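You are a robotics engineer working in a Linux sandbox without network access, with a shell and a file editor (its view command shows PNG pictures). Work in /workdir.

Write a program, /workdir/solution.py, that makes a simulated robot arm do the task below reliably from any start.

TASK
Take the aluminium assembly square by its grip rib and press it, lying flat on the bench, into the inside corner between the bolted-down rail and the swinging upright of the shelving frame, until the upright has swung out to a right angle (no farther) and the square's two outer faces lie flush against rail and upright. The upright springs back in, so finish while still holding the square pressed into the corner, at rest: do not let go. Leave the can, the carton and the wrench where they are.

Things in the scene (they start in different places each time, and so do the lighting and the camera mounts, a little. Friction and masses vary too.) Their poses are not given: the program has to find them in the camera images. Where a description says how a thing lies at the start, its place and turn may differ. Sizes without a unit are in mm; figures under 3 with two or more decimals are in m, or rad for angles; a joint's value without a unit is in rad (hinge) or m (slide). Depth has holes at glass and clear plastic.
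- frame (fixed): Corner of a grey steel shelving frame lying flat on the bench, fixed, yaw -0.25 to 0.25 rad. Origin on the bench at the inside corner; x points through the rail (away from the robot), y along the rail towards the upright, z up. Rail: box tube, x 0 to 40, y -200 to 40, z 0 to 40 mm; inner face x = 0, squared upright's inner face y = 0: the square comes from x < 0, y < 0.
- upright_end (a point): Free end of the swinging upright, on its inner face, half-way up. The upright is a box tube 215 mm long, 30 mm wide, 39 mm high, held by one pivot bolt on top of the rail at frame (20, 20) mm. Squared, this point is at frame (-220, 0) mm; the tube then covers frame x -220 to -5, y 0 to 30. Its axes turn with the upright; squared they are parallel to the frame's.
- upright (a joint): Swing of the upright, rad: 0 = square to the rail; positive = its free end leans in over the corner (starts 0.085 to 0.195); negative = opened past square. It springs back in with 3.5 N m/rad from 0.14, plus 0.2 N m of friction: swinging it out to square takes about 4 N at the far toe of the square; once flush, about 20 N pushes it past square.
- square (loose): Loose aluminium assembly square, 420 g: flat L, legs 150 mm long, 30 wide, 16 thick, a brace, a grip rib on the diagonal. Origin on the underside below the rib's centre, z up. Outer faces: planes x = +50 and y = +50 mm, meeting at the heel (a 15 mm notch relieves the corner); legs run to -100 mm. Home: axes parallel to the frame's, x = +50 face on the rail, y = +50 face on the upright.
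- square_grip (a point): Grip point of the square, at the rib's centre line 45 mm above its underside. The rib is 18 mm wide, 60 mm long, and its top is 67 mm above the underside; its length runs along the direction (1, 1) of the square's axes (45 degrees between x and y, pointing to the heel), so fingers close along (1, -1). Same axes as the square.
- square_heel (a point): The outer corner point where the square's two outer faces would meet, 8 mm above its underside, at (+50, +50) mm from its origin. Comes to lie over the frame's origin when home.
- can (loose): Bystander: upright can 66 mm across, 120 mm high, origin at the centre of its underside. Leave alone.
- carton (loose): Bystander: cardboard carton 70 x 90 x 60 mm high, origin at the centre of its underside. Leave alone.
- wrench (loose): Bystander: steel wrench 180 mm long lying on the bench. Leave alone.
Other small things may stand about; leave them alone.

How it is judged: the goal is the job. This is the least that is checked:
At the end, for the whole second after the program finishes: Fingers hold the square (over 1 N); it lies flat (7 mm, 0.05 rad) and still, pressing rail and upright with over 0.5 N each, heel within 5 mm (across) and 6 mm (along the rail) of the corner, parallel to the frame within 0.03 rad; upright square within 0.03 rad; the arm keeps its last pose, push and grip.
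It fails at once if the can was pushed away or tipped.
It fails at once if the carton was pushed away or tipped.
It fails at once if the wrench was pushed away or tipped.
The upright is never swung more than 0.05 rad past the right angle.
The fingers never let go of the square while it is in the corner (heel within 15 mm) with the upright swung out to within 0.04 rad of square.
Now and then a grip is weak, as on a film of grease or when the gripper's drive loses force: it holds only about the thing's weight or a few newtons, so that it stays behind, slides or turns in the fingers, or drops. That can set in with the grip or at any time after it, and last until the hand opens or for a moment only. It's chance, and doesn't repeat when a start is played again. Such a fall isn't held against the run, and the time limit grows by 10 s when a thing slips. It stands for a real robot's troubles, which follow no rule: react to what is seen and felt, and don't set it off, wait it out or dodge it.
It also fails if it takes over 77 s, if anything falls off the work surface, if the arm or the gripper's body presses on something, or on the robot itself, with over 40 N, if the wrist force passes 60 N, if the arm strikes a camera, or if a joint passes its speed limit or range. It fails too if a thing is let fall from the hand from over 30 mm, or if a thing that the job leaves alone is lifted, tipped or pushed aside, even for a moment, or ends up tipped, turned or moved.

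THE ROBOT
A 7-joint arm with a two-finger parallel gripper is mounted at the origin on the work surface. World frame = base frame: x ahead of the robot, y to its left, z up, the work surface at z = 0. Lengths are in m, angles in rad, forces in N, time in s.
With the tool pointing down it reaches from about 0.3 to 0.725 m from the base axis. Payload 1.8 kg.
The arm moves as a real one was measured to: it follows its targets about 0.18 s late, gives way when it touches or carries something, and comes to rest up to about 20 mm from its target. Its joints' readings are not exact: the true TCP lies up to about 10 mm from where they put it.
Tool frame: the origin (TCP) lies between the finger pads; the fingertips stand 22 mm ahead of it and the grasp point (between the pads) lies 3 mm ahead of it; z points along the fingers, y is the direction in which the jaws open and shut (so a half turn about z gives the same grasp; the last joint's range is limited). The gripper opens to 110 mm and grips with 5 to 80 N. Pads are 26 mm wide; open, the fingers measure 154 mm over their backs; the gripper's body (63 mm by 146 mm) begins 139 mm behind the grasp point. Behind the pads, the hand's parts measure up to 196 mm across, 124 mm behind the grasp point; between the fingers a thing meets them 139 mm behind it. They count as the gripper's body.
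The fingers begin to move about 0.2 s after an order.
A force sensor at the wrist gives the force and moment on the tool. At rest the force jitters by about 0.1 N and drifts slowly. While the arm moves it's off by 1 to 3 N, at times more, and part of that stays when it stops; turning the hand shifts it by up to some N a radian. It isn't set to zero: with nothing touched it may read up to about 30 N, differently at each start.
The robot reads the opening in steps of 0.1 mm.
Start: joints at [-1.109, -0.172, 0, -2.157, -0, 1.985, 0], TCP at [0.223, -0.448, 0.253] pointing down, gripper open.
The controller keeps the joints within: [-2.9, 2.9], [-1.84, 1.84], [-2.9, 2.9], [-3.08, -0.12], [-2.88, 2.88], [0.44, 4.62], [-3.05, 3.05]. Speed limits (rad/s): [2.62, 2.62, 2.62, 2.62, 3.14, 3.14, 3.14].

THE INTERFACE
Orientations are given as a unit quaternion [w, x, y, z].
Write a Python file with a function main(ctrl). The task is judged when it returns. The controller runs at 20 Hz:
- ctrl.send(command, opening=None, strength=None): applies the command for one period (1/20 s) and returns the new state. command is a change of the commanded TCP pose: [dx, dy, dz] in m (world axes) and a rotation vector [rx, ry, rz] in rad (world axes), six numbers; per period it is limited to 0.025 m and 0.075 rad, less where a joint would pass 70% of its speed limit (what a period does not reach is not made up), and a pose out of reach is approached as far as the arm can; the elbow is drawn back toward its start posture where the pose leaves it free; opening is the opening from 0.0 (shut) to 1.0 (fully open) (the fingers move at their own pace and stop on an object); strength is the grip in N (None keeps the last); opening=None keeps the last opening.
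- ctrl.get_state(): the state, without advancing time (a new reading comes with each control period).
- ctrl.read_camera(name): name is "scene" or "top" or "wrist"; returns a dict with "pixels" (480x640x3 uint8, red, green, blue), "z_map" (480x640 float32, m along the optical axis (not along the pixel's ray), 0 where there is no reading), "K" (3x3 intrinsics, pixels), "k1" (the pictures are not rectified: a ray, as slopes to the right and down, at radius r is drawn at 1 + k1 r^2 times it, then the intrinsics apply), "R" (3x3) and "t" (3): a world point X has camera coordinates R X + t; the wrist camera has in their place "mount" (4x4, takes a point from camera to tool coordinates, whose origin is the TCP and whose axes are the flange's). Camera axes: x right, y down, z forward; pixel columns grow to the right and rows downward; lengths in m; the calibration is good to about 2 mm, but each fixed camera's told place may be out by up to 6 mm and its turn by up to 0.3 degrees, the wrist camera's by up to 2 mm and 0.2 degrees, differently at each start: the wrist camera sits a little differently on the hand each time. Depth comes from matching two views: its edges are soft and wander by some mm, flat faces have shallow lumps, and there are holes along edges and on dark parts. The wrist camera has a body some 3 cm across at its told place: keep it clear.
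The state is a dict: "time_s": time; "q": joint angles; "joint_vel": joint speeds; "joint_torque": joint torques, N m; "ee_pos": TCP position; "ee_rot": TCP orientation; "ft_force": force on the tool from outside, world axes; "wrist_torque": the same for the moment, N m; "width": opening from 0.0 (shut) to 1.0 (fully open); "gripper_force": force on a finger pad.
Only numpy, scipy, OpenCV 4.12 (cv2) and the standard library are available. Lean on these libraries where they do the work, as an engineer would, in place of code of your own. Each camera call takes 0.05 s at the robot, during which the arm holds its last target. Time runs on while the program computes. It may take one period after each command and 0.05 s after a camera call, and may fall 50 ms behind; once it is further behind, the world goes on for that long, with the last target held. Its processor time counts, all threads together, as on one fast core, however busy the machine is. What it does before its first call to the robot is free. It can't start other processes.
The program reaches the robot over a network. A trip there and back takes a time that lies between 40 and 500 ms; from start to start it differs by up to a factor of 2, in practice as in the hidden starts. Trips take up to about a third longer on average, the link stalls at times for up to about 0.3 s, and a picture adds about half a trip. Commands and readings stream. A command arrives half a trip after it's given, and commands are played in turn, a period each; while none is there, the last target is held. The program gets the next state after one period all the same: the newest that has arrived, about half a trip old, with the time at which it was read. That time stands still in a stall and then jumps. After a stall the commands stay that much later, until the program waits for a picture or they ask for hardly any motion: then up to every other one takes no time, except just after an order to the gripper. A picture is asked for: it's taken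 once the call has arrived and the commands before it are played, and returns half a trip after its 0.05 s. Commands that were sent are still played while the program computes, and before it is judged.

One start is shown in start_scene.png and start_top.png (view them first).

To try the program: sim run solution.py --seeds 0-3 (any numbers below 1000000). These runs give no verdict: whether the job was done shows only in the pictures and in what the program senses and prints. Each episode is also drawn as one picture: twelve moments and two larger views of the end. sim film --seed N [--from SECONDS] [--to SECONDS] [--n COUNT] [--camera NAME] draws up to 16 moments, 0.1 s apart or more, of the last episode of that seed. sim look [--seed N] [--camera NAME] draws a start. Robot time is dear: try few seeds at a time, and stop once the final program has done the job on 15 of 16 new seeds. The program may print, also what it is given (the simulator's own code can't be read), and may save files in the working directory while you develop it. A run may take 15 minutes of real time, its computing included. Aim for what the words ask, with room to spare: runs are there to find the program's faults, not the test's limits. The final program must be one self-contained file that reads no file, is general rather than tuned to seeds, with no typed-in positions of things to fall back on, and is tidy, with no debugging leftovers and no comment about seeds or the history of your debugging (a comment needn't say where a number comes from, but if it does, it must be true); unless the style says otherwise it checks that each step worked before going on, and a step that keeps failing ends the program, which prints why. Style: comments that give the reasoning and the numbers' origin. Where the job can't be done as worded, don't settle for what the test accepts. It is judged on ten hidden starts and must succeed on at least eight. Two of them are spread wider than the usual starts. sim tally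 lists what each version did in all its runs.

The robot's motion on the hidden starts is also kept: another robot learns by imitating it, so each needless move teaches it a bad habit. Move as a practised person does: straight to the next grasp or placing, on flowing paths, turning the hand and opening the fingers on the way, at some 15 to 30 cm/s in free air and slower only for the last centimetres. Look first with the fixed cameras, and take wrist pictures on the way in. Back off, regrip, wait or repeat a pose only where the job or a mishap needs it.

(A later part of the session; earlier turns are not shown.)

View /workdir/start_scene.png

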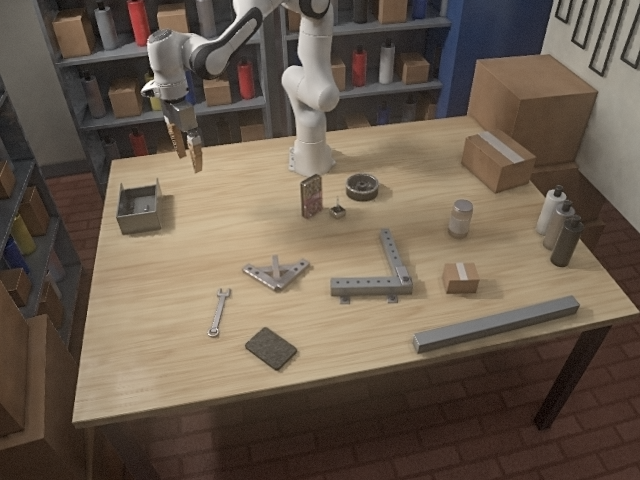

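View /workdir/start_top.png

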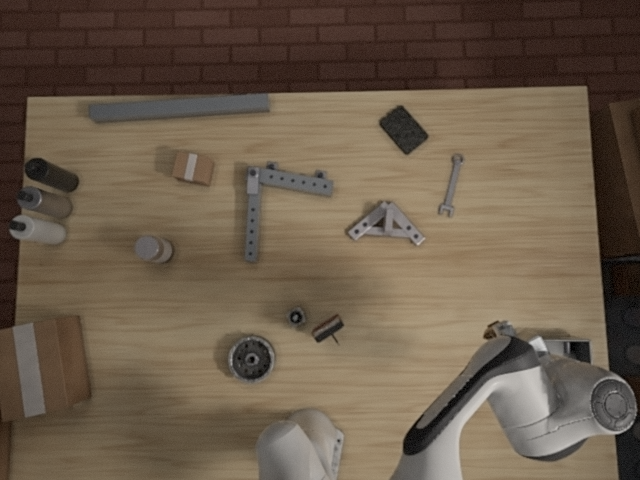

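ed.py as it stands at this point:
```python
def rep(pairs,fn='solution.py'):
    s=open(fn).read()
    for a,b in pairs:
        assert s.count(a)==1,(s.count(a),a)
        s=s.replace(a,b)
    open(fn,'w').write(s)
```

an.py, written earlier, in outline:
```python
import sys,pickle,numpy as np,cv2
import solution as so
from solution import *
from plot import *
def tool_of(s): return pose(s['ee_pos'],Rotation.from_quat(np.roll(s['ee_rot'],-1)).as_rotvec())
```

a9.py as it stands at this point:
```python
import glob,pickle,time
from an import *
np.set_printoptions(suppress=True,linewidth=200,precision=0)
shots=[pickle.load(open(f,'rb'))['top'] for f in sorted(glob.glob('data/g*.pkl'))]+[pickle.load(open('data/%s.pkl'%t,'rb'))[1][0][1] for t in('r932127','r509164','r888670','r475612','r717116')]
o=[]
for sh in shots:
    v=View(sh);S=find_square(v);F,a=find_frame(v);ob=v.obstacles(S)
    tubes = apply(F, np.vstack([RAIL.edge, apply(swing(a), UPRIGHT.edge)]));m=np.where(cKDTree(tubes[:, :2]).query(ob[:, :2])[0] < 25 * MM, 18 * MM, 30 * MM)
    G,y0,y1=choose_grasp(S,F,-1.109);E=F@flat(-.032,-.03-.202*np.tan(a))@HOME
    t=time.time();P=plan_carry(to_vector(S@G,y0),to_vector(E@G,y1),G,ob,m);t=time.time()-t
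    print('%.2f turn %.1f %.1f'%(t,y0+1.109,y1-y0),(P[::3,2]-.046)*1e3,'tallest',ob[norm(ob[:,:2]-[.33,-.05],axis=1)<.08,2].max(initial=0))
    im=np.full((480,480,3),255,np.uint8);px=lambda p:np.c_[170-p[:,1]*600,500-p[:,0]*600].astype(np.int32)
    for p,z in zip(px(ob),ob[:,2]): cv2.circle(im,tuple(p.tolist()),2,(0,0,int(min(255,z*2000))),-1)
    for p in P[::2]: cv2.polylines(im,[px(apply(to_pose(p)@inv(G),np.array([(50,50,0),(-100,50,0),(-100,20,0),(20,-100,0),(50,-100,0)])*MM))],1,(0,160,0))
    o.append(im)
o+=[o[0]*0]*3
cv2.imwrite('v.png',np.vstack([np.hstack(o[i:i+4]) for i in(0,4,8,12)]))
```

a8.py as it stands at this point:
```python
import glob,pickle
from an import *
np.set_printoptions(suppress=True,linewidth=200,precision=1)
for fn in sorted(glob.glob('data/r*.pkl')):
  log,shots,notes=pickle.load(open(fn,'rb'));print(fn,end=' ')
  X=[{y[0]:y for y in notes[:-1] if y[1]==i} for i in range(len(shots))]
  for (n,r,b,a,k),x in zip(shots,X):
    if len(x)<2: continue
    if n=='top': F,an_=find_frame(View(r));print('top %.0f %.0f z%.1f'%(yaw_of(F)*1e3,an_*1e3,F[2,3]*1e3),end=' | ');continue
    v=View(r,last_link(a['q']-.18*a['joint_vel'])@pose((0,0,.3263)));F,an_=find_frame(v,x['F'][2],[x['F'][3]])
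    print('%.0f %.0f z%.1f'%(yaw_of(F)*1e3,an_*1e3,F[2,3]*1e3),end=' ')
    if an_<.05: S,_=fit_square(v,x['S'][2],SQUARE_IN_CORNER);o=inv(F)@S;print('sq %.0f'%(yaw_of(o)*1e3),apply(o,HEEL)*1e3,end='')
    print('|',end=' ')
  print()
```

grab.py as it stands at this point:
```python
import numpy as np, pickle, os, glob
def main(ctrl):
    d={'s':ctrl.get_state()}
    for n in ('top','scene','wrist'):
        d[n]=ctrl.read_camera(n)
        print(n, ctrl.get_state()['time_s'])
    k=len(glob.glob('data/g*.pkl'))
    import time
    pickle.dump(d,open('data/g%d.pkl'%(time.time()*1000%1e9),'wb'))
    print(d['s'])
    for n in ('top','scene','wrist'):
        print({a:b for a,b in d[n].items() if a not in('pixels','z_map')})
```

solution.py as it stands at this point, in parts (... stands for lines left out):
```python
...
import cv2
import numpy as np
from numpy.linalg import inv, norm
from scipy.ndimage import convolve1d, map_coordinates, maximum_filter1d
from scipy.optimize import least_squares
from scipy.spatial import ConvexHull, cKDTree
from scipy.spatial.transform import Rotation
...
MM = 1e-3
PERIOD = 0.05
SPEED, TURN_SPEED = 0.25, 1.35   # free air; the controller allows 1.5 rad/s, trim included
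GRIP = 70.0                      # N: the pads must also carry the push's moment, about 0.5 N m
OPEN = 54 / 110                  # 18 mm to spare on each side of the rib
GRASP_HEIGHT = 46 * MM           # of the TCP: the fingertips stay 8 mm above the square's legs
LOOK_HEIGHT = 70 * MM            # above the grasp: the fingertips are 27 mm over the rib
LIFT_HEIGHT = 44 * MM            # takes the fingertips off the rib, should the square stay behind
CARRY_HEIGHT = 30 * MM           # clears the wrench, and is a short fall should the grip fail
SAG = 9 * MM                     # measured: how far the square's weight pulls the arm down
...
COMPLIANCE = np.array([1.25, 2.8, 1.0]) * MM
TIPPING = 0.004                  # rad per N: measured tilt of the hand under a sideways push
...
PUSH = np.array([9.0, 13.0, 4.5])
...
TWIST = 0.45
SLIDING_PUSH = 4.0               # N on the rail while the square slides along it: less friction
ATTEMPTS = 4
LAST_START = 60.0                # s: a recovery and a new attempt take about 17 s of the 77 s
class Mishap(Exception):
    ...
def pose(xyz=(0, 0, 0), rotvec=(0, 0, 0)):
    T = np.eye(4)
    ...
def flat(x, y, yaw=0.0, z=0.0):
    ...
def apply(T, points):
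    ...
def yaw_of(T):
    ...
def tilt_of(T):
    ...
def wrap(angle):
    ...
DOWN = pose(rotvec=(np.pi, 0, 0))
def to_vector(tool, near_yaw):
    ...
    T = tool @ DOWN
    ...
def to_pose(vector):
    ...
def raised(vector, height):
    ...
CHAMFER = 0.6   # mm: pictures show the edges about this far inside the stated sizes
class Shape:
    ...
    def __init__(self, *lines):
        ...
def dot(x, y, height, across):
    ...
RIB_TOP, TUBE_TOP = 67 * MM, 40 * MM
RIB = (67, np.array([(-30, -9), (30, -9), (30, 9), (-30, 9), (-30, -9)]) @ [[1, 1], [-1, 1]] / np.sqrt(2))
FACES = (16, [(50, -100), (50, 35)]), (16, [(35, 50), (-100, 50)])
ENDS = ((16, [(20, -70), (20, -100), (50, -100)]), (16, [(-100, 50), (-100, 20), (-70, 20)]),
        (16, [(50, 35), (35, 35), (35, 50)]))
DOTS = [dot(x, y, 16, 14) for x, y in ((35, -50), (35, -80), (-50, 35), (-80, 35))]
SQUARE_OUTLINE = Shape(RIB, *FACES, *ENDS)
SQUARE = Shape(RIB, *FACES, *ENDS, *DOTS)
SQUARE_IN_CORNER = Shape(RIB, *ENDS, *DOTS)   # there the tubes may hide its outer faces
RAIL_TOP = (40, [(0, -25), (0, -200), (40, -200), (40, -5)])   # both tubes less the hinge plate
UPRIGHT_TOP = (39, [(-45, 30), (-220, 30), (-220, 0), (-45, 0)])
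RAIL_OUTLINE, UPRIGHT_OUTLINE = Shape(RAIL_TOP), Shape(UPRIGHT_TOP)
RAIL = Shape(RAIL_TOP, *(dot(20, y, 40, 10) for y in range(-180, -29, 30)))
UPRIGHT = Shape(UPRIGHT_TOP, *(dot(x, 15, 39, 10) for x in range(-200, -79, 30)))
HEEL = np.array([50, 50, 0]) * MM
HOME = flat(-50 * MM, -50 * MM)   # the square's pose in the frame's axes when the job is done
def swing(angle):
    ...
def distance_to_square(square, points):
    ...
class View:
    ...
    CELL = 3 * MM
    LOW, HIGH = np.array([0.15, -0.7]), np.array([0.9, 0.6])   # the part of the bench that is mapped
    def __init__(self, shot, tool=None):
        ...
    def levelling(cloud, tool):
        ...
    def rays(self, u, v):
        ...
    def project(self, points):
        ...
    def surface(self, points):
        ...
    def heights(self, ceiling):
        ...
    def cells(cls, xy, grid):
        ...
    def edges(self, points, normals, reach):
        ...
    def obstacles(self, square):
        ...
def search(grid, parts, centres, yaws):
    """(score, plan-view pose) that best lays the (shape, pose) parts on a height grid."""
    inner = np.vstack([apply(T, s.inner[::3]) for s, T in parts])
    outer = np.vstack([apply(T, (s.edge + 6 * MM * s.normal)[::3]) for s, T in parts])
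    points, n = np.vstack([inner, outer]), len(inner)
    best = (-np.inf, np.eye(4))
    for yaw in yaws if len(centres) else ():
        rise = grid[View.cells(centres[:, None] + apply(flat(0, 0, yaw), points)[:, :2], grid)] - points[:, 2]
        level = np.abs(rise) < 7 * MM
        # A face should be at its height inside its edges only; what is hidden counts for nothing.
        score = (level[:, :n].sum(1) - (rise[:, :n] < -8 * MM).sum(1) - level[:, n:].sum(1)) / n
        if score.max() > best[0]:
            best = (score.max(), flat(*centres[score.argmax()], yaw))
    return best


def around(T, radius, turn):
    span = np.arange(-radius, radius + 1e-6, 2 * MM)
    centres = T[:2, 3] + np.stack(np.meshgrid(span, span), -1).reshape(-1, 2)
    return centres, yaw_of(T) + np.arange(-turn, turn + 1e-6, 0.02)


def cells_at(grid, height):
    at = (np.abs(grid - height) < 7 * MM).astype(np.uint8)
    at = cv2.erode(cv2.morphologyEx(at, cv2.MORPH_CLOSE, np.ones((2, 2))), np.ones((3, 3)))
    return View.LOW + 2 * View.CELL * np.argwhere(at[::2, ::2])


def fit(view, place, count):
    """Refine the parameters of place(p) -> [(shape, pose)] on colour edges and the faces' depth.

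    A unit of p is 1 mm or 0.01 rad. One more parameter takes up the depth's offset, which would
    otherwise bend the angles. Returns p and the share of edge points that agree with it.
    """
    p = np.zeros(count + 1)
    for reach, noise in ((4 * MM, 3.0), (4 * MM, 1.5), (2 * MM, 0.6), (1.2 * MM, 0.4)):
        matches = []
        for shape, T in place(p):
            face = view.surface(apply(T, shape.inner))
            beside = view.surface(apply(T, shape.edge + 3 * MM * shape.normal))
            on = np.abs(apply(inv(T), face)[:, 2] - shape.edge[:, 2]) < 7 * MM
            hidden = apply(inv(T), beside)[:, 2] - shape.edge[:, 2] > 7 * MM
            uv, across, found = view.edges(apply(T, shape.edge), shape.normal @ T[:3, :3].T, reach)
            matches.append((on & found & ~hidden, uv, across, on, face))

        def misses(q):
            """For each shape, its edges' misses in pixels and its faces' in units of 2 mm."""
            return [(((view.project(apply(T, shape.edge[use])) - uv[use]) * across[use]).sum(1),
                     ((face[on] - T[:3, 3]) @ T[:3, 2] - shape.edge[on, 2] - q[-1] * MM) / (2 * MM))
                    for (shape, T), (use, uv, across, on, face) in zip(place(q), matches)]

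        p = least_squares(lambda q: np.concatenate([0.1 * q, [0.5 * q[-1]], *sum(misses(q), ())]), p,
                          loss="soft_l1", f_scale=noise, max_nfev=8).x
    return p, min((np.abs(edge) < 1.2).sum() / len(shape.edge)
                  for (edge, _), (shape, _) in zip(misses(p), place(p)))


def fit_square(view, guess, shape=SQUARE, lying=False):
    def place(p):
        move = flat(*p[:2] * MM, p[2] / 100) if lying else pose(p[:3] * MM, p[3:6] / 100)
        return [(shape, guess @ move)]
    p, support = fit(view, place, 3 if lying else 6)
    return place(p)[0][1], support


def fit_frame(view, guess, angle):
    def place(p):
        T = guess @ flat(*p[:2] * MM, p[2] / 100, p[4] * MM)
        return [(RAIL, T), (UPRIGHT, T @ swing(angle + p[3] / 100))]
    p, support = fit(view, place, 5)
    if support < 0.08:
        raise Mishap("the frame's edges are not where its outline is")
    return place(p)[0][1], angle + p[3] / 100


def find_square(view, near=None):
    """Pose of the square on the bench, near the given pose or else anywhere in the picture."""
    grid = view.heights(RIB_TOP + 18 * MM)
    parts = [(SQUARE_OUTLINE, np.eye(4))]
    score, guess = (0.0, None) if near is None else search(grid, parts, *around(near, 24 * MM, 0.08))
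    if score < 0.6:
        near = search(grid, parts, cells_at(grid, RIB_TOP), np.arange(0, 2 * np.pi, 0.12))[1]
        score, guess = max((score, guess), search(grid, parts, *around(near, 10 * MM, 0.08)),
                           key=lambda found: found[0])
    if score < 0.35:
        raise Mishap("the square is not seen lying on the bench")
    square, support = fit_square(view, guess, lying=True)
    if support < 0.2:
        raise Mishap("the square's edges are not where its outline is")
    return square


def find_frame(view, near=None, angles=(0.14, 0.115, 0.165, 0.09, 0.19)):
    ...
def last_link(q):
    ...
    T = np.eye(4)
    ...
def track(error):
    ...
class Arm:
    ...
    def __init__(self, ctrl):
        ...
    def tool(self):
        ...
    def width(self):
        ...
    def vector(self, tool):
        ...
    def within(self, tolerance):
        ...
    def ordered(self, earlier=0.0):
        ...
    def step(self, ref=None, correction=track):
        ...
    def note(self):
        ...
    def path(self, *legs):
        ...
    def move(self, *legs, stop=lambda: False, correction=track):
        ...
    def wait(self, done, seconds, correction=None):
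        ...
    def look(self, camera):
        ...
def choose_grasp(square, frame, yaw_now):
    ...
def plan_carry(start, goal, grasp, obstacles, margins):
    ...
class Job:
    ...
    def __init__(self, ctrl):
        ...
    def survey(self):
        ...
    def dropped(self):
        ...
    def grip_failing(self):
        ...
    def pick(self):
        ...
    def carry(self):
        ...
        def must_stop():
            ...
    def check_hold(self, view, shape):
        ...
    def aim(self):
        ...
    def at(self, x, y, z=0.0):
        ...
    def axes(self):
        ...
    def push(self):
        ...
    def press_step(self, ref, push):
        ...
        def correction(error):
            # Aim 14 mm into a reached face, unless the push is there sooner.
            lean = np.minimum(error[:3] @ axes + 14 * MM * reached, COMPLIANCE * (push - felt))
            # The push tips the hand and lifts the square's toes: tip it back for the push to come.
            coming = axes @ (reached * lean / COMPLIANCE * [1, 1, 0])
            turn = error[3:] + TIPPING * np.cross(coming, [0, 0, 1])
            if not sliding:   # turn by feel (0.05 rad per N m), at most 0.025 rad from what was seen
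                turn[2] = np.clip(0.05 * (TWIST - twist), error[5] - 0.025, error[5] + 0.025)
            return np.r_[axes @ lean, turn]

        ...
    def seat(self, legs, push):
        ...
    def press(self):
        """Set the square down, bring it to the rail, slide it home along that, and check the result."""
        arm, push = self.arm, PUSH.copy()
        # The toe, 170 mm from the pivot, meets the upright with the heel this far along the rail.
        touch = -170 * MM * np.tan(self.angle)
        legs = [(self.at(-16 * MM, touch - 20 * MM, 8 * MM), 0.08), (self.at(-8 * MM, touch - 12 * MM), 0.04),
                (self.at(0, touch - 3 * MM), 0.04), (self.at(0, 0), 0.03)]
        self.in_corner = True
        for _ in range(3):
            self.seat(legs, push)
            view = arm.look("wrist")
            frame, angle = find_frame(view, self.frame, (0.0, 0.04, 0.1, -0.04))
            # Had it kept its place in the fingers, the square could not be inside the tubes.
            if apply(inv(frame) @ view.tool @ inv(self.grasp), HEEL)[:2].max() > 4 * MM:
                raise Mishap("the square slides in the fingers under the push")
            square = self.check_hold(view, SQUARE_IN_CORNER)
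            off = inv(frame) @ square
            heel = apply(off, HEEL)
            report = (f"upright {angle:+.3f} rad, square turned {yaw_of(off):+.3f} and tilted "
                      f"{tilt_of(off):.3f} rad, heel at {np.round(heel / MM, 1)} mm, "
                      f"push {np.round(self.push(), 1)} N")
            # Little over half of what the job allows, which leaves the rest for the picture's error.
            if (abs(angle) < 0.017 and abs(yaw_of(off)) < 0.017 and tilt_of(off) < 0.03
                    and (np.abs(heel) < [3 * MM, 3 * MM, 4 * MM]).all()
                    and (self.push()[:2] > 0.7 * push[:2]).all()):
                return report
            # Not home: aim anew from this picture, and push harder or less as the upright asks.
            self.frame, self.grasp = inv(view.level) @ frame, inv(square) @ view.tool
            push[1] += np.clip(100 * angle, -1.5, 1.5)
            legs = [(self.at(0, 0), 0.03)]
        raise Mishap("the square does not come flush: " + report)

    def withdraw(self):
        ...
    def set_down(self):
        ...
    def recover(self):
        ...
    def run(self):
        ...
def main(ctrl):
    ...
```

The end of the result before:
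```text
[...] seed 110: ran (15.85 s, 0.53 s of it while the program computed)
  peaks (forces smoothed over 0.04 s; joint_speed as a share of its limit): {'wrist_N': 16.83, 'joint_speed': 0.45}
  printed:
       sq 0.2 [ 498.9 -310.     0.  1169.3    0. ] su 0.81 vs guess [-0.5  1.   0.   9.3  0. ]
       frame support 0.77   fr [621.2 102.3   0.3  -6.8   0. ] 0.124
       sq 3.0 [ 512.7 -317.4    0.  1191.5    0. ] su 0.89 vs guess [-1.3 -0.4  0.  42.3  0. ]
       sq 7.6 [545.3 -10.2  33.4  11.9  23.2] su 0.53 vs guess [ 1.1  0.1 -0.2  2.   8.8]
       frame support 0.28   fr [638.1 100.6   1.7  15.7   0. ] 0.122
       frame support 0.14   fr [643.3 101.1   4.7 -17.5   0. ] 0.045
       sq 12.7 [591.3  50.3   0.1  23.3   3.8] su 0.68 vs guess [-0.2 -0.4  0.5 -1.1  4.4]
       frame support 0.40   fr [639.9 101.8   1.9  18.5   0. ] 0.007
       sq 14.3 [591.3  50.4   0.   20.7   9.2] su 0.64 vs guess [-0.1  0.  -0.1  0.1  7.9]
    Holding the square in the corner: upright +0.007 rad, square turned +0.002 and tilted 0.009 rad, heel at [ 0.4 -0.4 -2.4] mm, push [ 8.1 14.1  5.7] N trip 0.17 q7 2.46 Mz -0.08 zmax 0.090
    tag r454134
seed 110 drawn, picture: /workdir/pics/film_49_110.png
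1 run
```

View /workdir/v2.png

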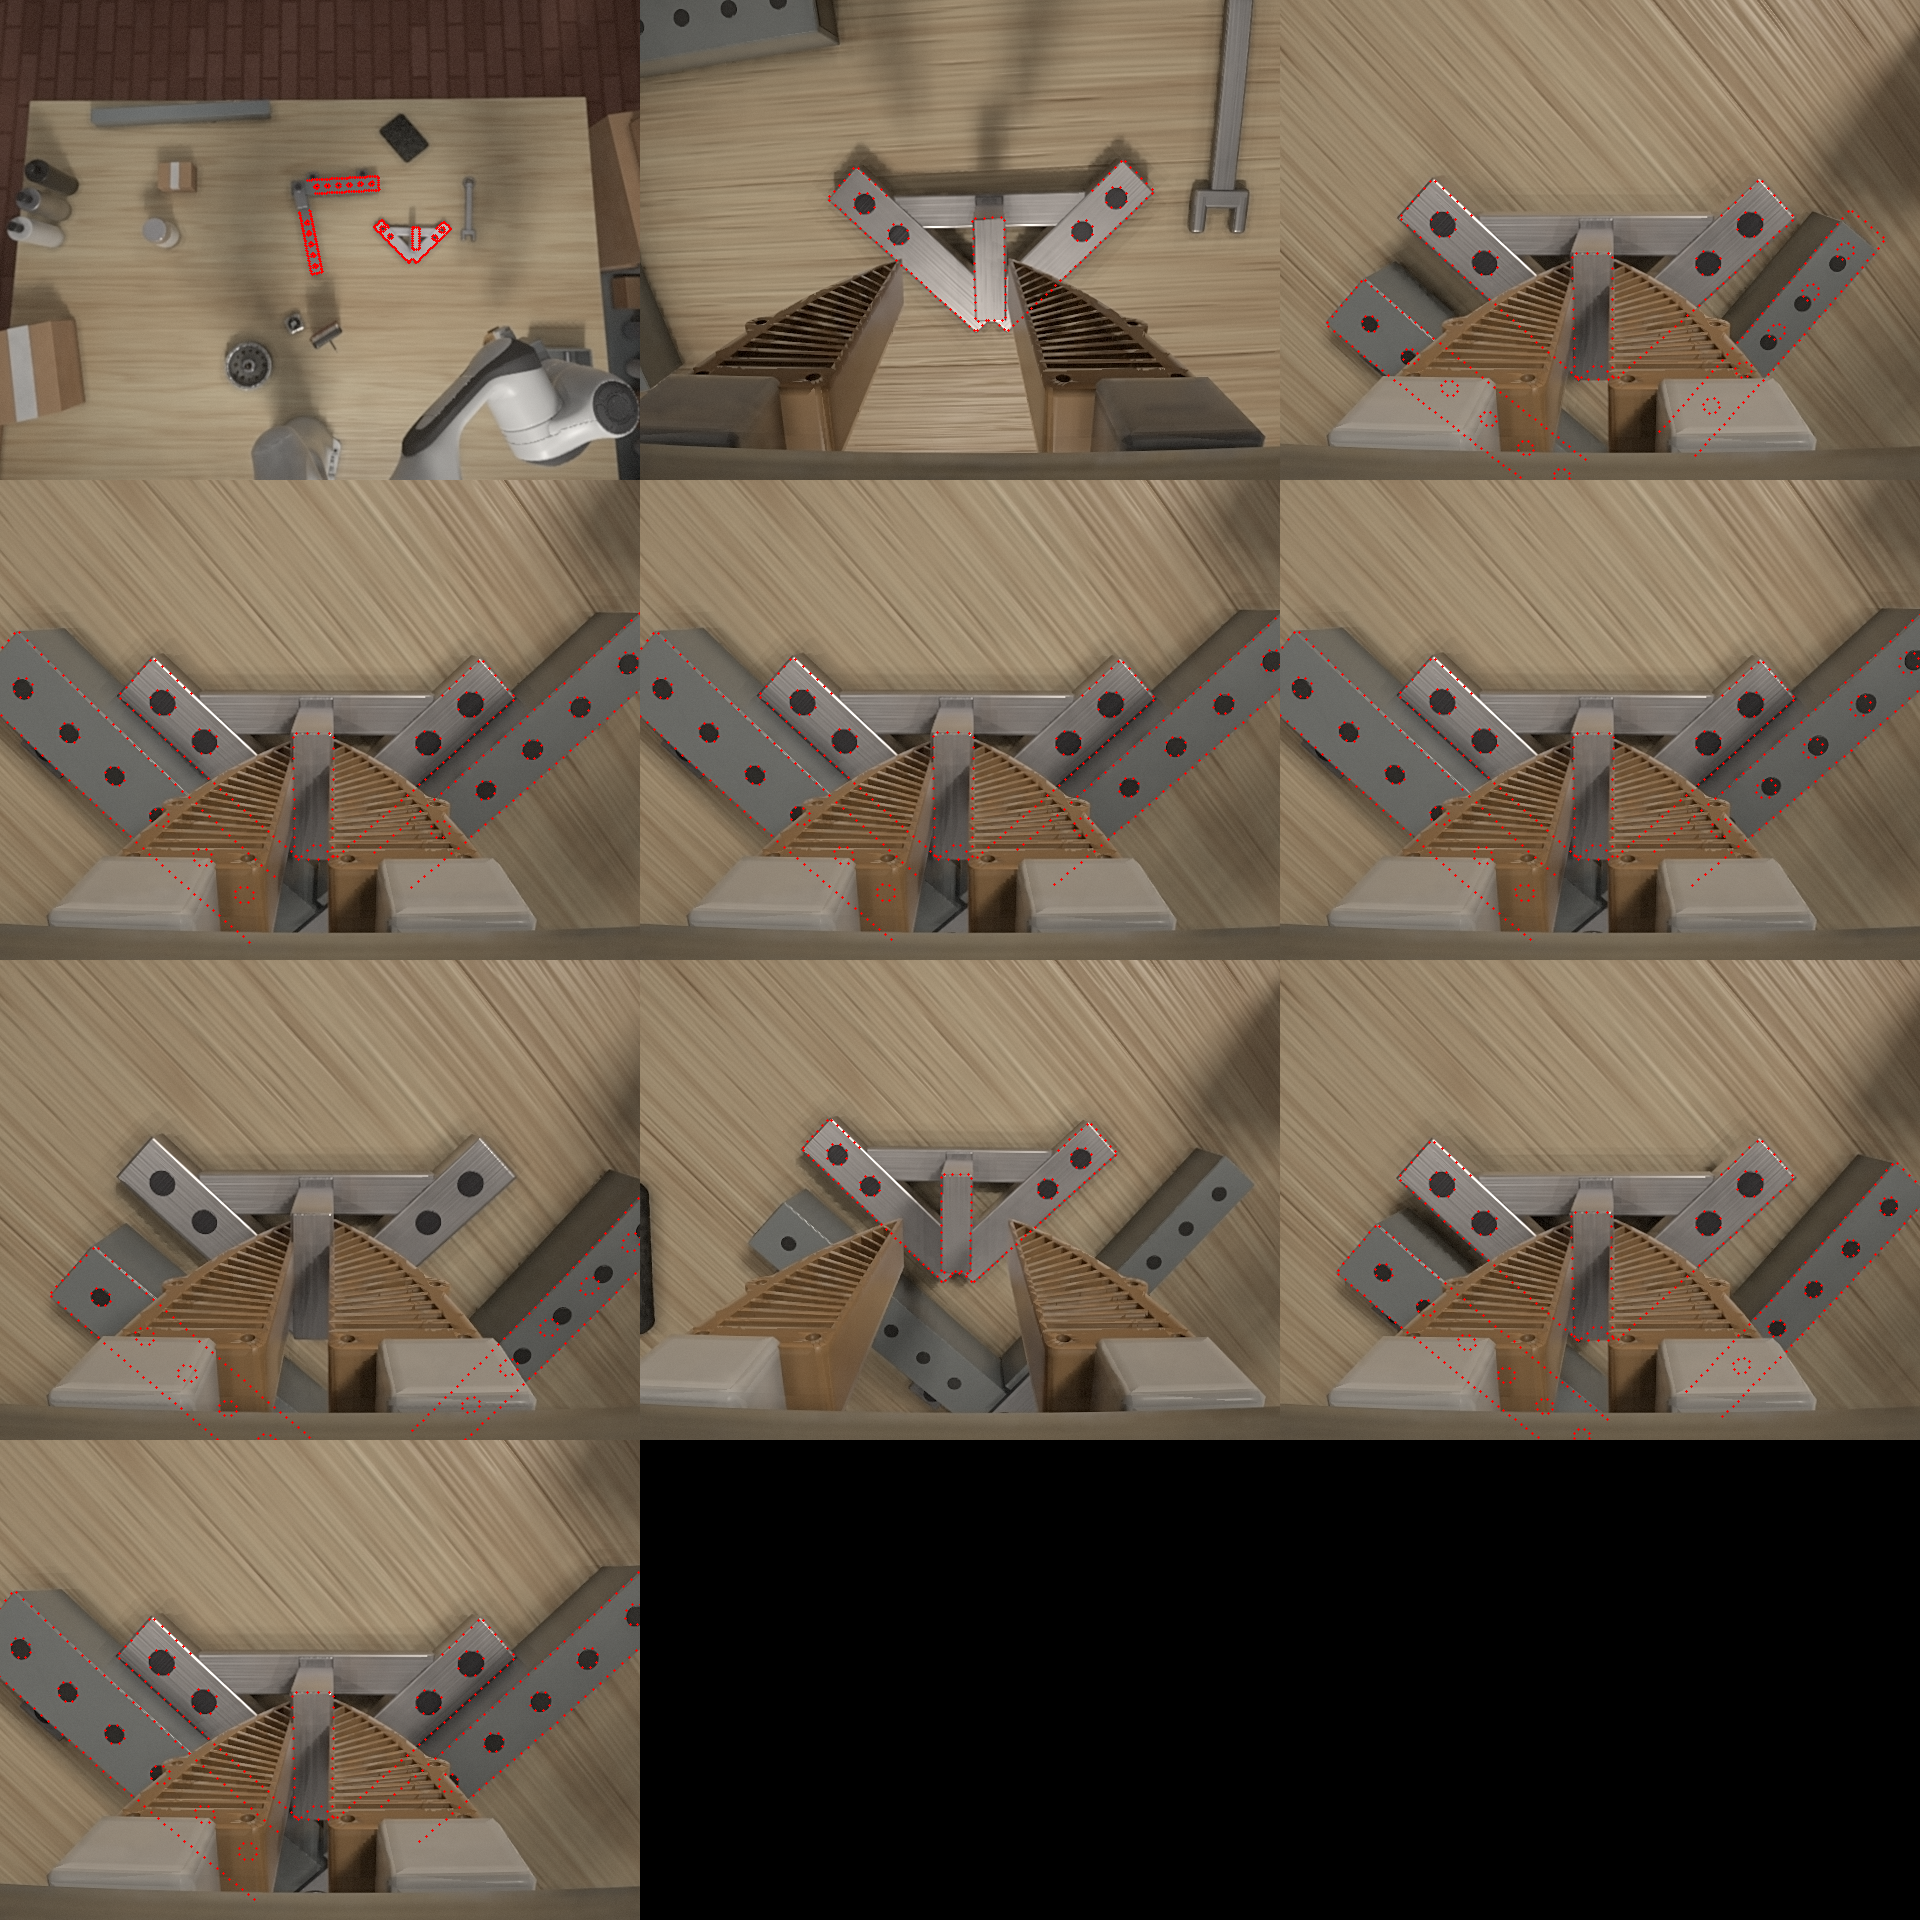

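```bash
cd /workdir; cp solution.py old.py; python3 - <<'E'
from ed import rep
s=open('solution.py').read()
def seg(a,b): i=s.index(a); return s[i:s.index(b,i)]
rep([
(seg("    best = (-np.inf, np.eye(4))","def around"),'''    if not len(centres):
        return -np.inf, np.eye(4)
    scores = []
    for yaw in yaws:
        rise = grid[View.cells(centres[:, None] + apply(flat(0, 0, yaw), points)[:, :2], grid)] - points[:, 2]
        level = np.abs(rise) < 7 * MM
        # A face should be at its height inside its edges only; what is hidden counts for nothing.
        scores.append((level[:, :n].sum(1) - (rise[:, :n] < -8 * MM).sum(1) - level[:, n:].sum(1)) / n)
    scores = np.array(scores)
    # The peak is some millimetres wide and flat: take its middle.
    i, j = np.unravel_index(scores.argmax(), scores.shape)
    peak = np.nonzero((scores > scores[i, j] - 0.05) & (np.abs(yaws - yaws[i]) < 0.15)[:, None]
                      & (norm(centres - centres[j], axis=1) < 20 * MM))
    return scores[i, j], flat(*centres[peak[1]].mean(0), yaws[peak[0]].mean())


'''),
("def fit(view, place, count):",'''def match(view, shape, T, reach):
    """Which edge points are seen, at what pixels and normals; which face points are, and where."""
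    face = view.surface(apply(T, shape.inner))
    beside = view.surface(apply(T, shape.edge + 3 * MM * shape.normal))
    on = np.abs(apply(inv(T), face)[:, 2] - shape.edge[:, 2]) < 7 * MM
    hidden = apply(inv(T), beside)[:, 2] - shape.edge[:, 2] > 7 * MM
    uv, across, found = view.edges(apply(T, shape.edge), shape.normal @ T[:3, :3].T, reach)
    return on & found & ~hidden, uv, across, on, face


def agreeing(view, shape, T):
    """How many of the shape's edge points lie on an edge in the picture, to about a pixel."""
    use, uv, across, _, _ = match(view, shape, T, 1.2 * MM)
    return (use & (np.abs(((view.project(apply(T, shape.edge)) - uv) * across).sum(1)) < 1.2)).sum()


def fit(view, place, count):'''),
(seg("        matches = []\n        for shape, T in place(p):","def fit_square"),'''        matches = [match(view, shape, T, reach) for shape, T in place(p)]

        def misses(q):
            """A weak pull to the guess; the edges' misses in pixels; the faces' in units of 2 mm."""
            out = [0.1 * q, 0.5 * q[-1:]]
            for (shape, T), (use, uv, across, on, face) in zip(place(q), matches):
                out.append(((view.project(apply(T, shape.edge[use])) - uv[use]) * across[use]).sum(1))
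                out.append(((face[on] - T[:3, 3]) @ T[:3, 2] - shape.edge[on, 2] - q[-1] * MM) / (2 * MM))
            return np.concatenate(out)

        p = least_squares(misses, p, loss="soft_l1", f_scale=noise, max_nfev=8).x
    return p, min(agreeing(view, shape, T) / len(shape.edge) for shape, T in place(p))


'''),
(seg("def fit_frame","def find_square"),'''def fit_frame(view, frame, angle):
    def refine(guess, start):
        def place(p):
            T = guess @ flat(*p[:2] * MM, p[2] / 100, p[4] * MM)
            return [(RAIL, T), (UPRIGHT, T @ swing(start + p[3] / 100))]
        p, support = fit(view, place, 5)
        return place(p)[0][1], start + p[3] / 100, support

    frame, angle, support = refine(frame, angle)
    # With only the tubes' free ends in view, the rail can turn about its end while the upright
    # slides along itself, and most edges still fit. Try that direction for a better fit.
    options = [(frame @ flat(20 * MM, -170 * MM, turn) @ flat(-20 * MM, 170 * MM), angle - turn)
               for turn in np.linspace(-0.06, 0.06, 17)]
    better = max(options, key=lambda o: agreeing(view, RAIL, o[0]) + agreeing(view, UPRIGHT, o[0] @ swing(o[1])))
    if abs(better[1] - angle) > 0.004:
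        frame, angle, support = refine(*better)
    if support < 0.08:
        raise Mishap("the frame's edges are not where its outline is")
    return frame, angle


'''),
("at most 0.025 rad from","at most 0.04 rad from"),("error[5] - 0.025, error[5] + 0.025","error[5] - 0.04, error[5] + 0.04"),
("and push harder or less as the upright asks.","and push harder if a gap is left at the upright."),
("np.clip(100 * angle, -1.5, 1.5)","np.clip(100 * (angle - yaw_of(off)), -1.5, 1.5)"),
])
E
cat > a10.py <<'E'
import glob,pickle,time,old
from an import *
np.set_printoptions(suppress=True,linewidth=200,precision=0);rng=np.random.default_rng(0)
for fn in sorted(glob.glob('data/r*.pkl')):
  log,shots,notes=pickle.load(open(fn,'rb'))
  X=[{y[0]:y for y in notes[:-1] if y[1]==i} for i in range(len(shots))];Fe=X[-1]['F'][2];print(fn[5:12],end=' ')
  for (n,r,b,a,k),x in zip(shots,X):
    if 'F' not in x or n=='top': continue
    v=View(r,last_link(a['q']-.18*a['joint_vel'])@pose((0,0,.3263)));o=[];t=time.time()
    for i in range(5):
      g=Fe@flat(*rng.uniform(-.008,.008,2),rng.uniform(-.04,.02));A=x['F'][3]
      try: F,an_=find_frame(v,g,[A+rng.uniform(-.02,.02)] if A>.06 else (0.0, 0.04, 0.1, -0.04));o.append((yaw_of(F)-yaw_of(Fe),an_))
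      except Mishap: o.append((np.nan,)*2)
    o=np.array(o)*1e3;print('yaw %3.0f..%3.0f ang %3.0f..%3.0f (%.2f)|'%(o[:,0].min(),o[:,0].max(),o[:,1].min(),o[:,1].max(),(time.time()-t)/5),end=' ')
  print()
E
python3 a10.py
```

```text
r398480 yaw  -4.. -3 ang 153..155 (0.21)| yaw  -1.. -0 ang  40.. 41 (0.43)| yaw   1..  1 ang  25.. 26 (0.44)| yaw  -2.. -1 ang  23.. 24 (0.37)| yaw -48..-46 ang 154..157 (0.21)| yaw  -2.. -1 ang 113..115 (0.30)| yaw  -0..  0 ang   8..  8 (0.31)| 
r439675 yaw   2..  3 ang 153..154 (0.18)| yaw  -0..  0 ang  -1.. -1 (0.30)| 
r454134 yaw  -2.. -1 ang 122..125 (0.21)| yaw  -0..  1 ang   8.. 10 (0.30)| yaw  -1.. -0 ang   8..  9 (0.46)| 
r466547 yaw   2..  2 ang 117..117 (0.34)| yaw   0..  1 ang  -1.. -1 (0.36)| 
r475612 yaw  -1.. -0 ang 106..106 (0.28)| yaw  -0..  0 ang   1..  1 (0.33)| 
r509164 yaw  -5.. -3 ang 166..168 (0.26)| yaw  10.. 12 ang  -5.. -3 (0.49)| 
r540738 yaw   1..  1 ang  91.. 91 (0.29)| yaw  -0.. -0 ang  -1.. -1 (0.44)| 
r552502 yaw  -3.. -3 ang 147..147 (0.32)| yaw  -0..  0 ang  -5.. -5 (0.47)| 
r593988 yaw   5..  5 ang  93.. 94 (0.32)| yaw   0..  0 ang  -3.. -3 (0.35)| 
r598116 yaw  -0..  0 ang 150..151 (0.20)| yaw   0..  1 ang  -3.. -1 (0.37)| 
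r614114 yaw   6..  6 ang  90.. 90 (0.26)| yaw   1..  2 ang  -6.. -6 (0.38)| 
r645243 yaw  -5.. -4 ang 128..131 (0.26)| yaw  -3.. -0 ang  -3..  5 (0.37)| 
r717116 yaw  -0..  1 ang 132..133 (0.30)| yaw  -2.. -1 ang   6..  8 (0.40)| 
r801724 yaw   7..  7 ang 147..148 (0.19)| yaw   1..  1 ang  -3.. -3 (0.33)| 
r807995 yaw -10.. -9 ang 162..164 (0.30)| yaw  -1.. -0 ang  -1.. -0 (0.44)| yaw  -3.. -2 ang  97.. 99 (0.29)| yaw  -5.. -4 ang 102..103 (0.28)| yaw  -1.. -1 ang  -8.. -7 (0.34)| 
r826082 yaw  -2.. -1 ang 200..202 (0.21)| yaw  -4.. -3 ang   8..  9 (0.26)| yaw  -4.. -4 ang  -2.. -2 (0.29)| 
r888670 yaw  -5.. -3 ang 146..149 (0.26)| yaw   0..  1 ang  -0..  0 (0.34)| 
r932127 yaw   3..  4 ang 188..191 (0.16)| yaw  -1.. -1 ang   9.. 14 (0.29)|
```

```bash
cd /workdir; python3 - <<'E'
from ed import rep
rep([("""    options = [(frame @ flat(20 * MM, -170 * MM, turn) @ flat(-20 * MM, 170 * MM), angle - turn)
               for turn""","""    options = [(frame @ flat(20 * MM, -180 * MM, turn) @ flat(-20 * MM, 180 * MM),
                angle - turn * (1 - np.sin(angle))) for turn""")])
E
python3 a10.py; python3 a9.py | cut -c1-70; cat solution.py rec.py devtail.py > dev.py; sim run dev.py --seeds 113; sim run dev.py --seeds 110
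```

```text
r398480 yaw  -4.. -3 ang 153..155 (0.21)| yaw  -1.. -0 ang  40.. 41 (0.38)| yaw   1..  1 ang  25.. 26 (0.45)| yaw  -2.. -1 ang  23.. 24 (0.42)| yaw  -3.. -0 ang 113..119 (0.34)| yaw  -2.. -1 ang 113..115 (0.19)| yaw  -0..  0 ang   8..  8 (0.28)| 
r439675 yaw   2..  3 ang 153..154 (0.19)| yaw  -0..  0 ang  -1.. -1 (0.46)| 
r454134 yaw  -2.. -1 ang 122..125 (0.24)| yaw  -0..  1 ang   8.. 10 (0.34)| yaw  -1.. -0 ang   8..  9 (0.27)| 
r466547 yaw   2..  2 ang 117..117 (0.18)| yaw   0..  1 ang  -1.. -1 (0.28)| 
r475612 yaw  -1.. -0 ang 106..106 (0.31)| yaw  -0..  0 ang   1..  1 (0.35)| 
r509164 yaw  -5.. -3 ang 166..168 (0.29)| yaw  10.. 12 ang  -5.. -3 (0.39)| 
r540738 yaw   1..  1 ang  91.. 91 (0.17)| yaw  -0.. -0 ang  -1.. -1 (0.27)| 
r552502 yaw  -3.. -3 ang 147..147 (0.17)| yaw  -0..  0 ang  -5.. -5 (0.27)| 
r593988 yaw   5..  5 ang  93.. 94 (0.30)| yaw   0..  0 ang  -3.. -3 (0.24)| 
r598116 yaw  -0..  0 ang 150..151 (0.18)| yaw   0..  1 ang  -3.. -1 (0.42)| 
r614114 yaw   6..  6 ang  90.. 90 (0.18)| yaw   1..  2 ang  -6.. -6 (0.26)| 
r645243 yaw  -5.. -4 ang 128..131 (0.23)| yaw  -6.. -0 ang  -3.. 33 (0.31)| 
r717116 yaw  -0..  1 ang 132..133 (0.18)| yaw  -2.. -1 ang   6..  8 (0.32)| 
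r801724 yaw   7..  7 ang 147..148 (0.21)| yaw   1..  1 ang  -3.. -3 (0.35)| 
r807995 yaw -10.. -9 ang 162..164 (0.16)| yaw  -1.. -0 ang  -1.. -0 (0.30)| yaw  -3.. -2 ang  97.. 99 (0.23)| yaw  -5.. -4 ang 102..103 (0.26)| yaw  -1.. -1 ang  -8.. -7 (0.27)| 
r826082 yaw  -2.. -1 ang 200..202 (0.23)| yaw  -4.. -3 ang   8..  9 (0.26)| yaw  -4.. -4 ang  -2.. -2 (0.41)| 
r888670 yaw  -5.. -3 ang 146..149 (0.33)| yaw   0..  1 ang  -0..  0 (0.42)| 
r932127 yaw   3..  4 ang 188..191 (0.29)| yaw  -1.. -1 ang   9.. 14 (0.29)| 
0.02 turn -0.2 2.4 [44. 42. 40. 39. 37. 35. 33. 32. 30.] tallest 0.156
0.02 turn -1.1 2.8 [44. 42. 41. 39. 37. 36. 34. 32. 30.] tallest 0.036
0.02 turn -0.6 2.5 [44. 42. 41. 39. 37. 36. 34. 32. 31.] tallest 0.156
0.02 turn -0.9 2.6 [44. 42. 41. 39. 37. 35. 34. 32. 30.] tallest 0.156
0.01 turn 1.7 -0.1 [44. 42. 41. 39. 37. 36. 34. 32. 31.] tallest 0.042
0.01 turn 0.2 -1.6 [44. 42. 41. 39. 37. 35. 34. 32. 30.] tallest 0.156
0.01 turn -0.7 2.5 [44. 42. 41. 39. 37. 36. 34. 33. 31.] tallest 0.156
0.01 turn 1.2 -2.5 [44. 42. 41. 39. 38. 36. 34. 33. 31.] tallest 0.156
0.01 turn 1.9 0.1 [44. 42. 41. 39. 38. 36. 35. 33. 32.] tallest 0.156
0.01 turn 0.7 -1.8 [44. 42. 40. 39. 37. 35. 33. 31. 30.] tallest 0.156
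0.02 turn -0.8 -0.6 [44. 42. 40. 39. 37. 35. 33. 32. 30.] tallest 0.15
0.03 turn -1.3 3.0 [44. 42. 41. 39. 38. 36. 34. 33. 31.] tallest 0.156
0.01 turn -1.0 -0.4 [44. 42. 41. 39. 37. 35. 34. 32. 30.] tallest 0.03
seed 113: ran (17.13 s, 0.51 s of it while the program computed)
  peaks (forces smoothed over 0.04 s; joint_speed as a share of its limit): {'wrist_N': 16.22, 'joint_speed': 0.47}
  printed:
       sq 0.3 [ 539. -291.    0. 2327.    0.] su 0.81 vs guess [  2.9   1.5   0.  -23.    0. ]
       frame support 0.56   frame support 0.56   fr [665.5  -0.9   0.1  55.5   0. ] 0.136
       sq 3.2 [ 539.  -302.2    0.  2352.     0. ] su 0.68 vs guess [-1.4 -0.3  0.  13.   0. ]
       sq 8.6 [ 575.8 -122.3   31.3   84.2   19.4] su 0.58 vs guess [-1.2  2.  -2.7  0.8  8.7]
       frame support 0.28   fr [660.8  -8.    1.1  68.1   0. ] 0.155
       frame support 0.35   fr [662.8  -7.2   0.6  72.3   0. ] 0.010
       sq 15.6 [616.9 -61.1  -1.   79.    2.6] su 0.64 vs guess [-0.3 -0.4  0.5 -6.   3.1]
    Holding the square in the corner: upright +0.010 rad, square turned +0.007 and tilted 0.003 rad, heel at [-0.  -0.1 -1.8] mm, push [ 8.5 13.3  5.5] N trip 0.22 q7 2.19 Mz 0.44 zmax 0.096
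    tag r398480
seed 113 drawn, picture: /workdir/pics/film_50_113.png
1 run
seed 110: ran (14.43 s, 0.43 s of it while the program computed)
  peaks (forces smoothed over 0.04 s; joint_speed as a share of its limit): {'wrist_N': 15.15, 'joint_speed': 0.45}
  printed:
       sq 0.2 [ 498.9 -310.     0.  1169.3    0. ] su 0.81 vs guess [-0.5  1.   0.   9.3  0. ]
       frame support 0.82   fr [621.2 102.1   0.3  -7.7   0. ] 0.122
       sq 2.9 [ 513.2 -318.6    0.  1190.4    0. ] su 0.90 vs guess [-1.1 -1.7  0.   5.5  0. ]
       sq 7.6 [546.8  -9.8  33.3  11.1  18.1] su 0.56 vs guess [ 2.1  1.3 -0.7  1.5  3.9]
       frame support 0.26   fr [638.  101.2   2.6  12.    0. ] 0.131
       frame support 0.46   fr [639.7 101.8   2.2  18.2   0. ] 0.006
       sq 12.9 [591.1  50.4   0.4  24.6   9.6] su 0.65 vs guess [-0.3 -0.4  0.5 -4.4  9. ]
    Holding the square in the corner: upright +0.006 rad, square turned +0.006 and tilted 0.010 rad, heel at [ 0.2 -0.2 -2.4] mm, push [ 7.8 12.9  5.6] N trip 0.17 q7 2.46 Mz 0.33 zmax 0.091
    tag r454134
seed 110 drawn, picture: /workdir/pics/film_51_110.png
1 run
```

```bash
cd /workdir; python3 - <<'E'
from ed import rep
rep([("""    # slides along itself, and most edges still fit. Try that direction for a better fit.
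""","""    # slides along itself, and most edges still fit. Try that, and the swing alone, for a better fit.
"""),("""for turn in np.linspace(-0.06, 0.06, 17)]
""","""for turn in np.linspace(-0.06, 0.06, 17)]
    options += [(frame, angle + turn) for turn in (-0.04, -0.03, -0.02, 0.02, 0.03, 0.04)]
""")])
E
python3 a10.py | grep -E "645243|932127|398480"; awk 'length>120' solution.py; sim run solution.py --seeds 200-207 | grep -v drawn
```

```text
r398480 yaw  -4.. -3 ang 154..155 (0.25)| yaw  -0..  0 ang   9.. 10 (0.38)| 
r645243 yaw  -5.. -4 ang 129..130 (0.30)| yaw  -3.. -0 ang  -4..  1 (0.49)| 
r932127 yaw   2..  3 ang 190..191 (0.35)| yaw  -1..  0 ang   9.. 15 (0.49)| 
seed 200: ran (16.13 s, 0.5 s of it while the program computed)
  peaks (forces smoothed over 0.04 s; joint_speed as a share of its limit): {'wrist_N': 16.5, 'joint_speed': 0.34}
  printed:
    Holding the square in the corner: upright -0.005 rad, square turned -0.005 and tilted 0.009 rad, heel at [ 0.5 -0.4 -0.6] mm, push [ 7.7 12.9  6.8] N
seed 201: ran (16.42 s, 0.53 s of it while the program computed)
  peaks (forces smoothed over 0.04 s; joint_speed as a share of its limit): {'wrist_N': 16.05, 'joint_speed': 0.38}
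  printed:
    Holding the square in the corner: upright +0.006 rad, square turned +0.006 and tilted 0.005 rad, heel at [ 0.2  0.1 -0.6] mm, push [ 8.3 13.2  6.4] N
seed 202: ran (16.57 s, 0.51 s of it while the program computed)
  peaks (forces smoothed over 0.04 s; joint_speed as a share of its limit): {'wrist_N': 15.43, 'joint_speed': 0.3}
  printed:
    Holding the square in the corner: upright -0.003 rad, square turned -0.001 and tilted 0.010 rad, heel at [-0.1 -0.4 -1.3] mm, push [ 7.6 13.2  5.3] N
seed 203: ran (17.8 s, 0.45 s of it while the program computed)
  peaks (forces smoothed over 0.04 s; joint_speed as a share of its limit): {'wrist_N': 17.59, 'joint_speed': 0.32}
  printed:
    Holding the square in the corner: upright -0.003 rad, square turned -0.006 and tilted 0.008 rad, heel at [ 0.5 -0.5 -0.8] mm, push [ 8.2 12.9  5.8] N
seed 204: ran (16.52 s, 0.45 s of it while the program computed)
  peaks (forces smoothed over 0.04 s; joint_speed as a share of its limit): {'wrist_N': 16.58, 'joint_speed': 0.35}
  printed:
    Holding the square in the corner: upright -0.002 rad, square turned +0.003 and tilted 0.015 rad, heel at [ 0.  -0.2 -1.7] mm, push [ 8.3 12.3  5. ] N
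seed 205: ran (16.9 s, 0.56 s of it while the program computed)
  peaks (forces smoothed over 0.04 s; joint_speed as a share of its limit): {'wrist_N': 15.38, 'joint_speed': 0.47}
  printed:
    Holding the square in the corner: upright -0.003 rad, square turned -0.008 and tilted 0.007 rad, heel at [ 0.5 -0.4 -0.7] mm, push [ 7.7 12.9  6.1] N
seed 206: ran (15.52 s, 0.71 s of it while the program computed)
  peaks (forces smoothed over 0.04 s; joint_speed as a share of its limit): {'wrist_N': 15.06, 'joint_speed': 0.53}
  printed:
    Holding the square in the corner: upright +0.004 rad, square turned +0.005 and tilted 0.015 rad, heel at [-0.1 -0.  -1.7] mm, push [ 7.9 12.9  6. ] N
seed 207: ran (18.05 s, 0.73 s of it while the program computed)
  peaks (forces smoothed over 0.04 s; joint_speed as a share of its limit): {'wrist_N': 15.92, 'joint_speed': 0.37}
  printed:
    Attempt 1, 0.4 s: the square is not seen lying on the bench.
    Holding the square in the corner: upright -0.002 rad, square turned -0.007 and tilted 0.014 rad, heel at [ 0.4 -0.8 -1.5] mm, push [ 8.7 13.   7.3] N
8 run
```

```bash
cd /workdir; cat > grab2.py <<'E'
import pickle
def main(ctrl):
    pickle.dump([ctrl.read_camera('top') for i in range(3)],open('data/t207.pkl','wb'))
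E
sim run grab2.py --seeds 207 >/dev/null; cat > a11.py <<'E'
import pickle
from an import *
o=[]
for sh in pickle.load(open('data/t207.pkl','rb')):
    v=View(sh);g=v.heights(.085);c=cells_at(g,RIB_TOP)
    sc,T=search(g,[(SQUARE_OUTLINE,np.eye(4))],c,np.arange(0,2*np.pi,.12));print(len(c),sc,T[:2,3],yaw_of(T))
    im=cv2.applyColorMap(np.clip(np.nan_to_num(g,nan=-1)/.085*255,0,255).astype(np.uint8),cv2.COLORMAP_TURBO);im[np.isnan(g)]=0
    im[View.cells(c,g)]=255
    o.append(cv2.resize(im[30:170,70:210][::-1,::-1],None,fx=4.5,fy=4.5,interpolation=0))
cv2.imwrite('v.png',np.hstack(o))
E
python3 a11.py
```

View /workdir/v.png

```text
88 0.0 [0.69525 0.38075] 0.16499999999999998
80 0.35714285714285715 [ 0.438 -0.196] -1.843185307179587
62 0.40476190476190477 [ 0.438 -0.202] -1.843185307179587
```

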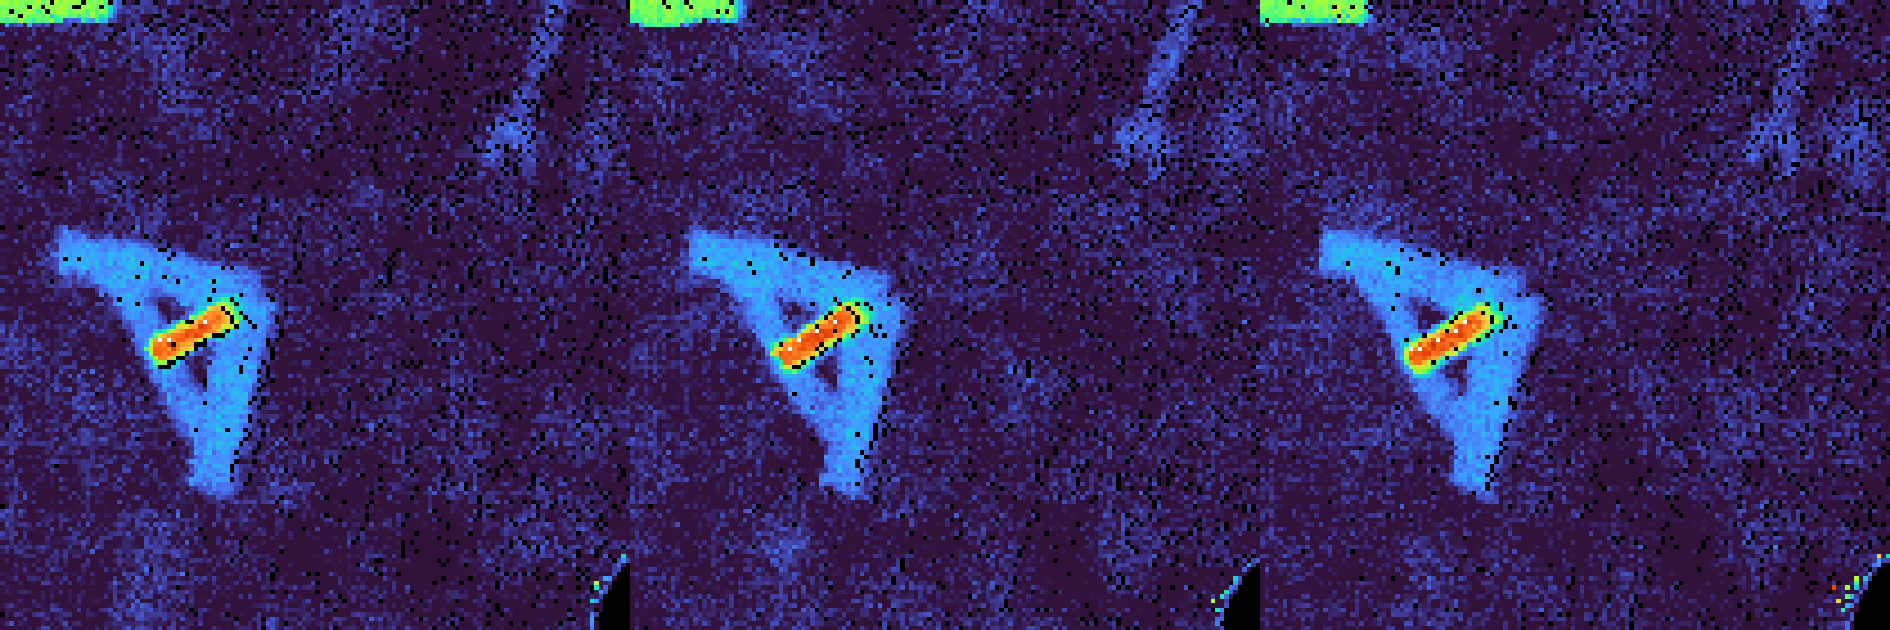

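```bash
cd /workdir; python3 - <<'E'
from ed import rep
s=open('solution.py').read()
def seg(a,b): i=s.index(a); return s[i:s.index(b,i)]
rep([(seg("def cells_at","def match"),'''def cells_at(grid, height):
    """Centres of every other cell that is at about the given height."""
    return View.LOW + 2 * View.CELL * np.argwhere(np.abs(grid[::2, ::2] - height) < 10 * MM)


''')])
E
cat > a12.py <<'E'
import glob,pickle,time
from an import *
shots=pickle.load(open('data/t207.pkl','rb'))+[pickle.load(open(f,'rb'))['top'] for f in sorted(glob.glob('data/g*.pkl'))]+[pickle.load(open(f,'rb'))[1][0][1] for f in glob.glob('data/r*.pkl')]
sr=so.search;L=[]
def s2(*a):
    r=sr(*a);L.append(round(float(r[0]),2));return r
so.search=s2
for sh in shots:
    L.clear();t=time.time();v=View(sh);S=so.find_square(v);F,a=so.find_frame(v);print(L[:3],max(L[3:]),np.round(S[:2,3],3),np.round(F[:2,3],3),'%.2f %.2fs'%(a,time.time()-t))
E
python3 a12.py
```

```text
[0.55, 0.81, 0.69] 0.84 [ 0.436 -0.2  ] [0.637 0.055] 0.18 1.08s
[0.52, 0.86, 0.53] 0.91 [ 0.435 -0.2  ] [0.637 0.054] 0.18 0.84s
[0.64, 0.76, 0.6] 0.79 [ 0.435 -0.2  ] [0.637 0.054] 0.18 0.52s
[0.55, 0.81, 0.71] 0.86 [ 0.442 -0.364] [0.629 0.078] 0.11 0.50s
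[0.64, 0.76, 0.64] 0.9 [ 0.424 -0.208] [0.663 0.047] 0.17 1.02s
[0.57, 0.81, 0.57] 0.83 [ 0.424 -0.26 ] [0.657 0.054] 0.10 0.56s
[0.81, 0.9, 0.81] 0.98 [ 0.463 -0.302] [0.671 0.18 ] 0.17 0.54s
[0.48, 0.67, 0.69] 0.9 [ 0.448 -0.161] [0.666 0.053] 0.15 0.59s
[0.67, 0.76, 0.72] 0.9 [ 0.47  -0.304] [0.652 0.165] 0.13 0.58s
[0.6, 0.76, 0.72] 0.84 [ 0.451 -0.316] [0.624 0.23 ] 0.10 0.66s
[0.52, 0.74, 0.67] 0.91 [ 0.438 -0.384] [0.63  0.108] 0.20 0.73s
[0.81, 0.9, 0.81] 0.98 [ 0.463 -0.302] [0.671 0.18 ] 0.17 0.59s
[0.64, 0.9, 0.71] 0.88 [ 0.499 -0.31 ] [0.621 0.102] 0.12 0.82s
[0.48, 0.67, 0.69] 0.9 [ 0.448 -0.161] [0.666 0.053] 0.15 0.92s
[0.52, 0.74, 0.67] 0.91 [ 0.438 -0.384] [0.63  0.108] 0.20 0.60s
[0.45, 0.71, 0.67] 0.91 [ 0.392 -0.201] [0.674 0.142] 0.17 0.59s
[0.67, 0.76, 0.72] 0.9 [ 0.47  -0.304] [0.652 0.165] 0.13 0.59s
[0.55, 0.83, 0.71] 0.83 [ 0.539 -0.291] [ 0.666 -0.001] 0.14 0.73s
[0.6, 0.76, 0.72] 0.84 [ 0.451 -0.316] [0.624 0.23 ] 0.10 0.64s
[0.5, 0.79, 0.66] 0.84 [ 0.418 -0.251] [0.593 0.165] 0.11 0.62s
[0.74, 0.83, 0.6] 0.98 [ 0.476 -0.184] [0.688 0.106] 0.14 0.58s
[0.69, 0.81, 0.69] 0.88 [ 0.483 -0.292] [0.594 0.234] 0.15 0.48s
[0.55, 0.79, 0.78] 0.9 [ 0.373 -0.317] [0.638 0.127] 0.15 0.64s
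[0.62, 0.76, 0.66] 0.81 [ 0.423 -0.321] [0.616 0.202] 0.19 0.73s
[0.57, 0.81, 0.57] 0.83 [ 0.424 -0.26 ] [0.657 0.054] 0.10 0.51s
[0.57, 0.76, 0.64] 0.81 [ 0.468 -0.157] [0.678 0.098] 0.16 0.61s
[0.55, 0.81, 0.71] 0.86 [ 0.442 -0.364] [0.629 0.078] 0.11 0.52s
[0.67, 0.76, 0.79] 0.84 [ 0.377 -0.261] [0.572 0.276] 0.09 0.57s
[0.52, 0.79, 0.66] 0.93 [ 0.549 -0.245] [0.672 0.166] 0.19 0.54s
```

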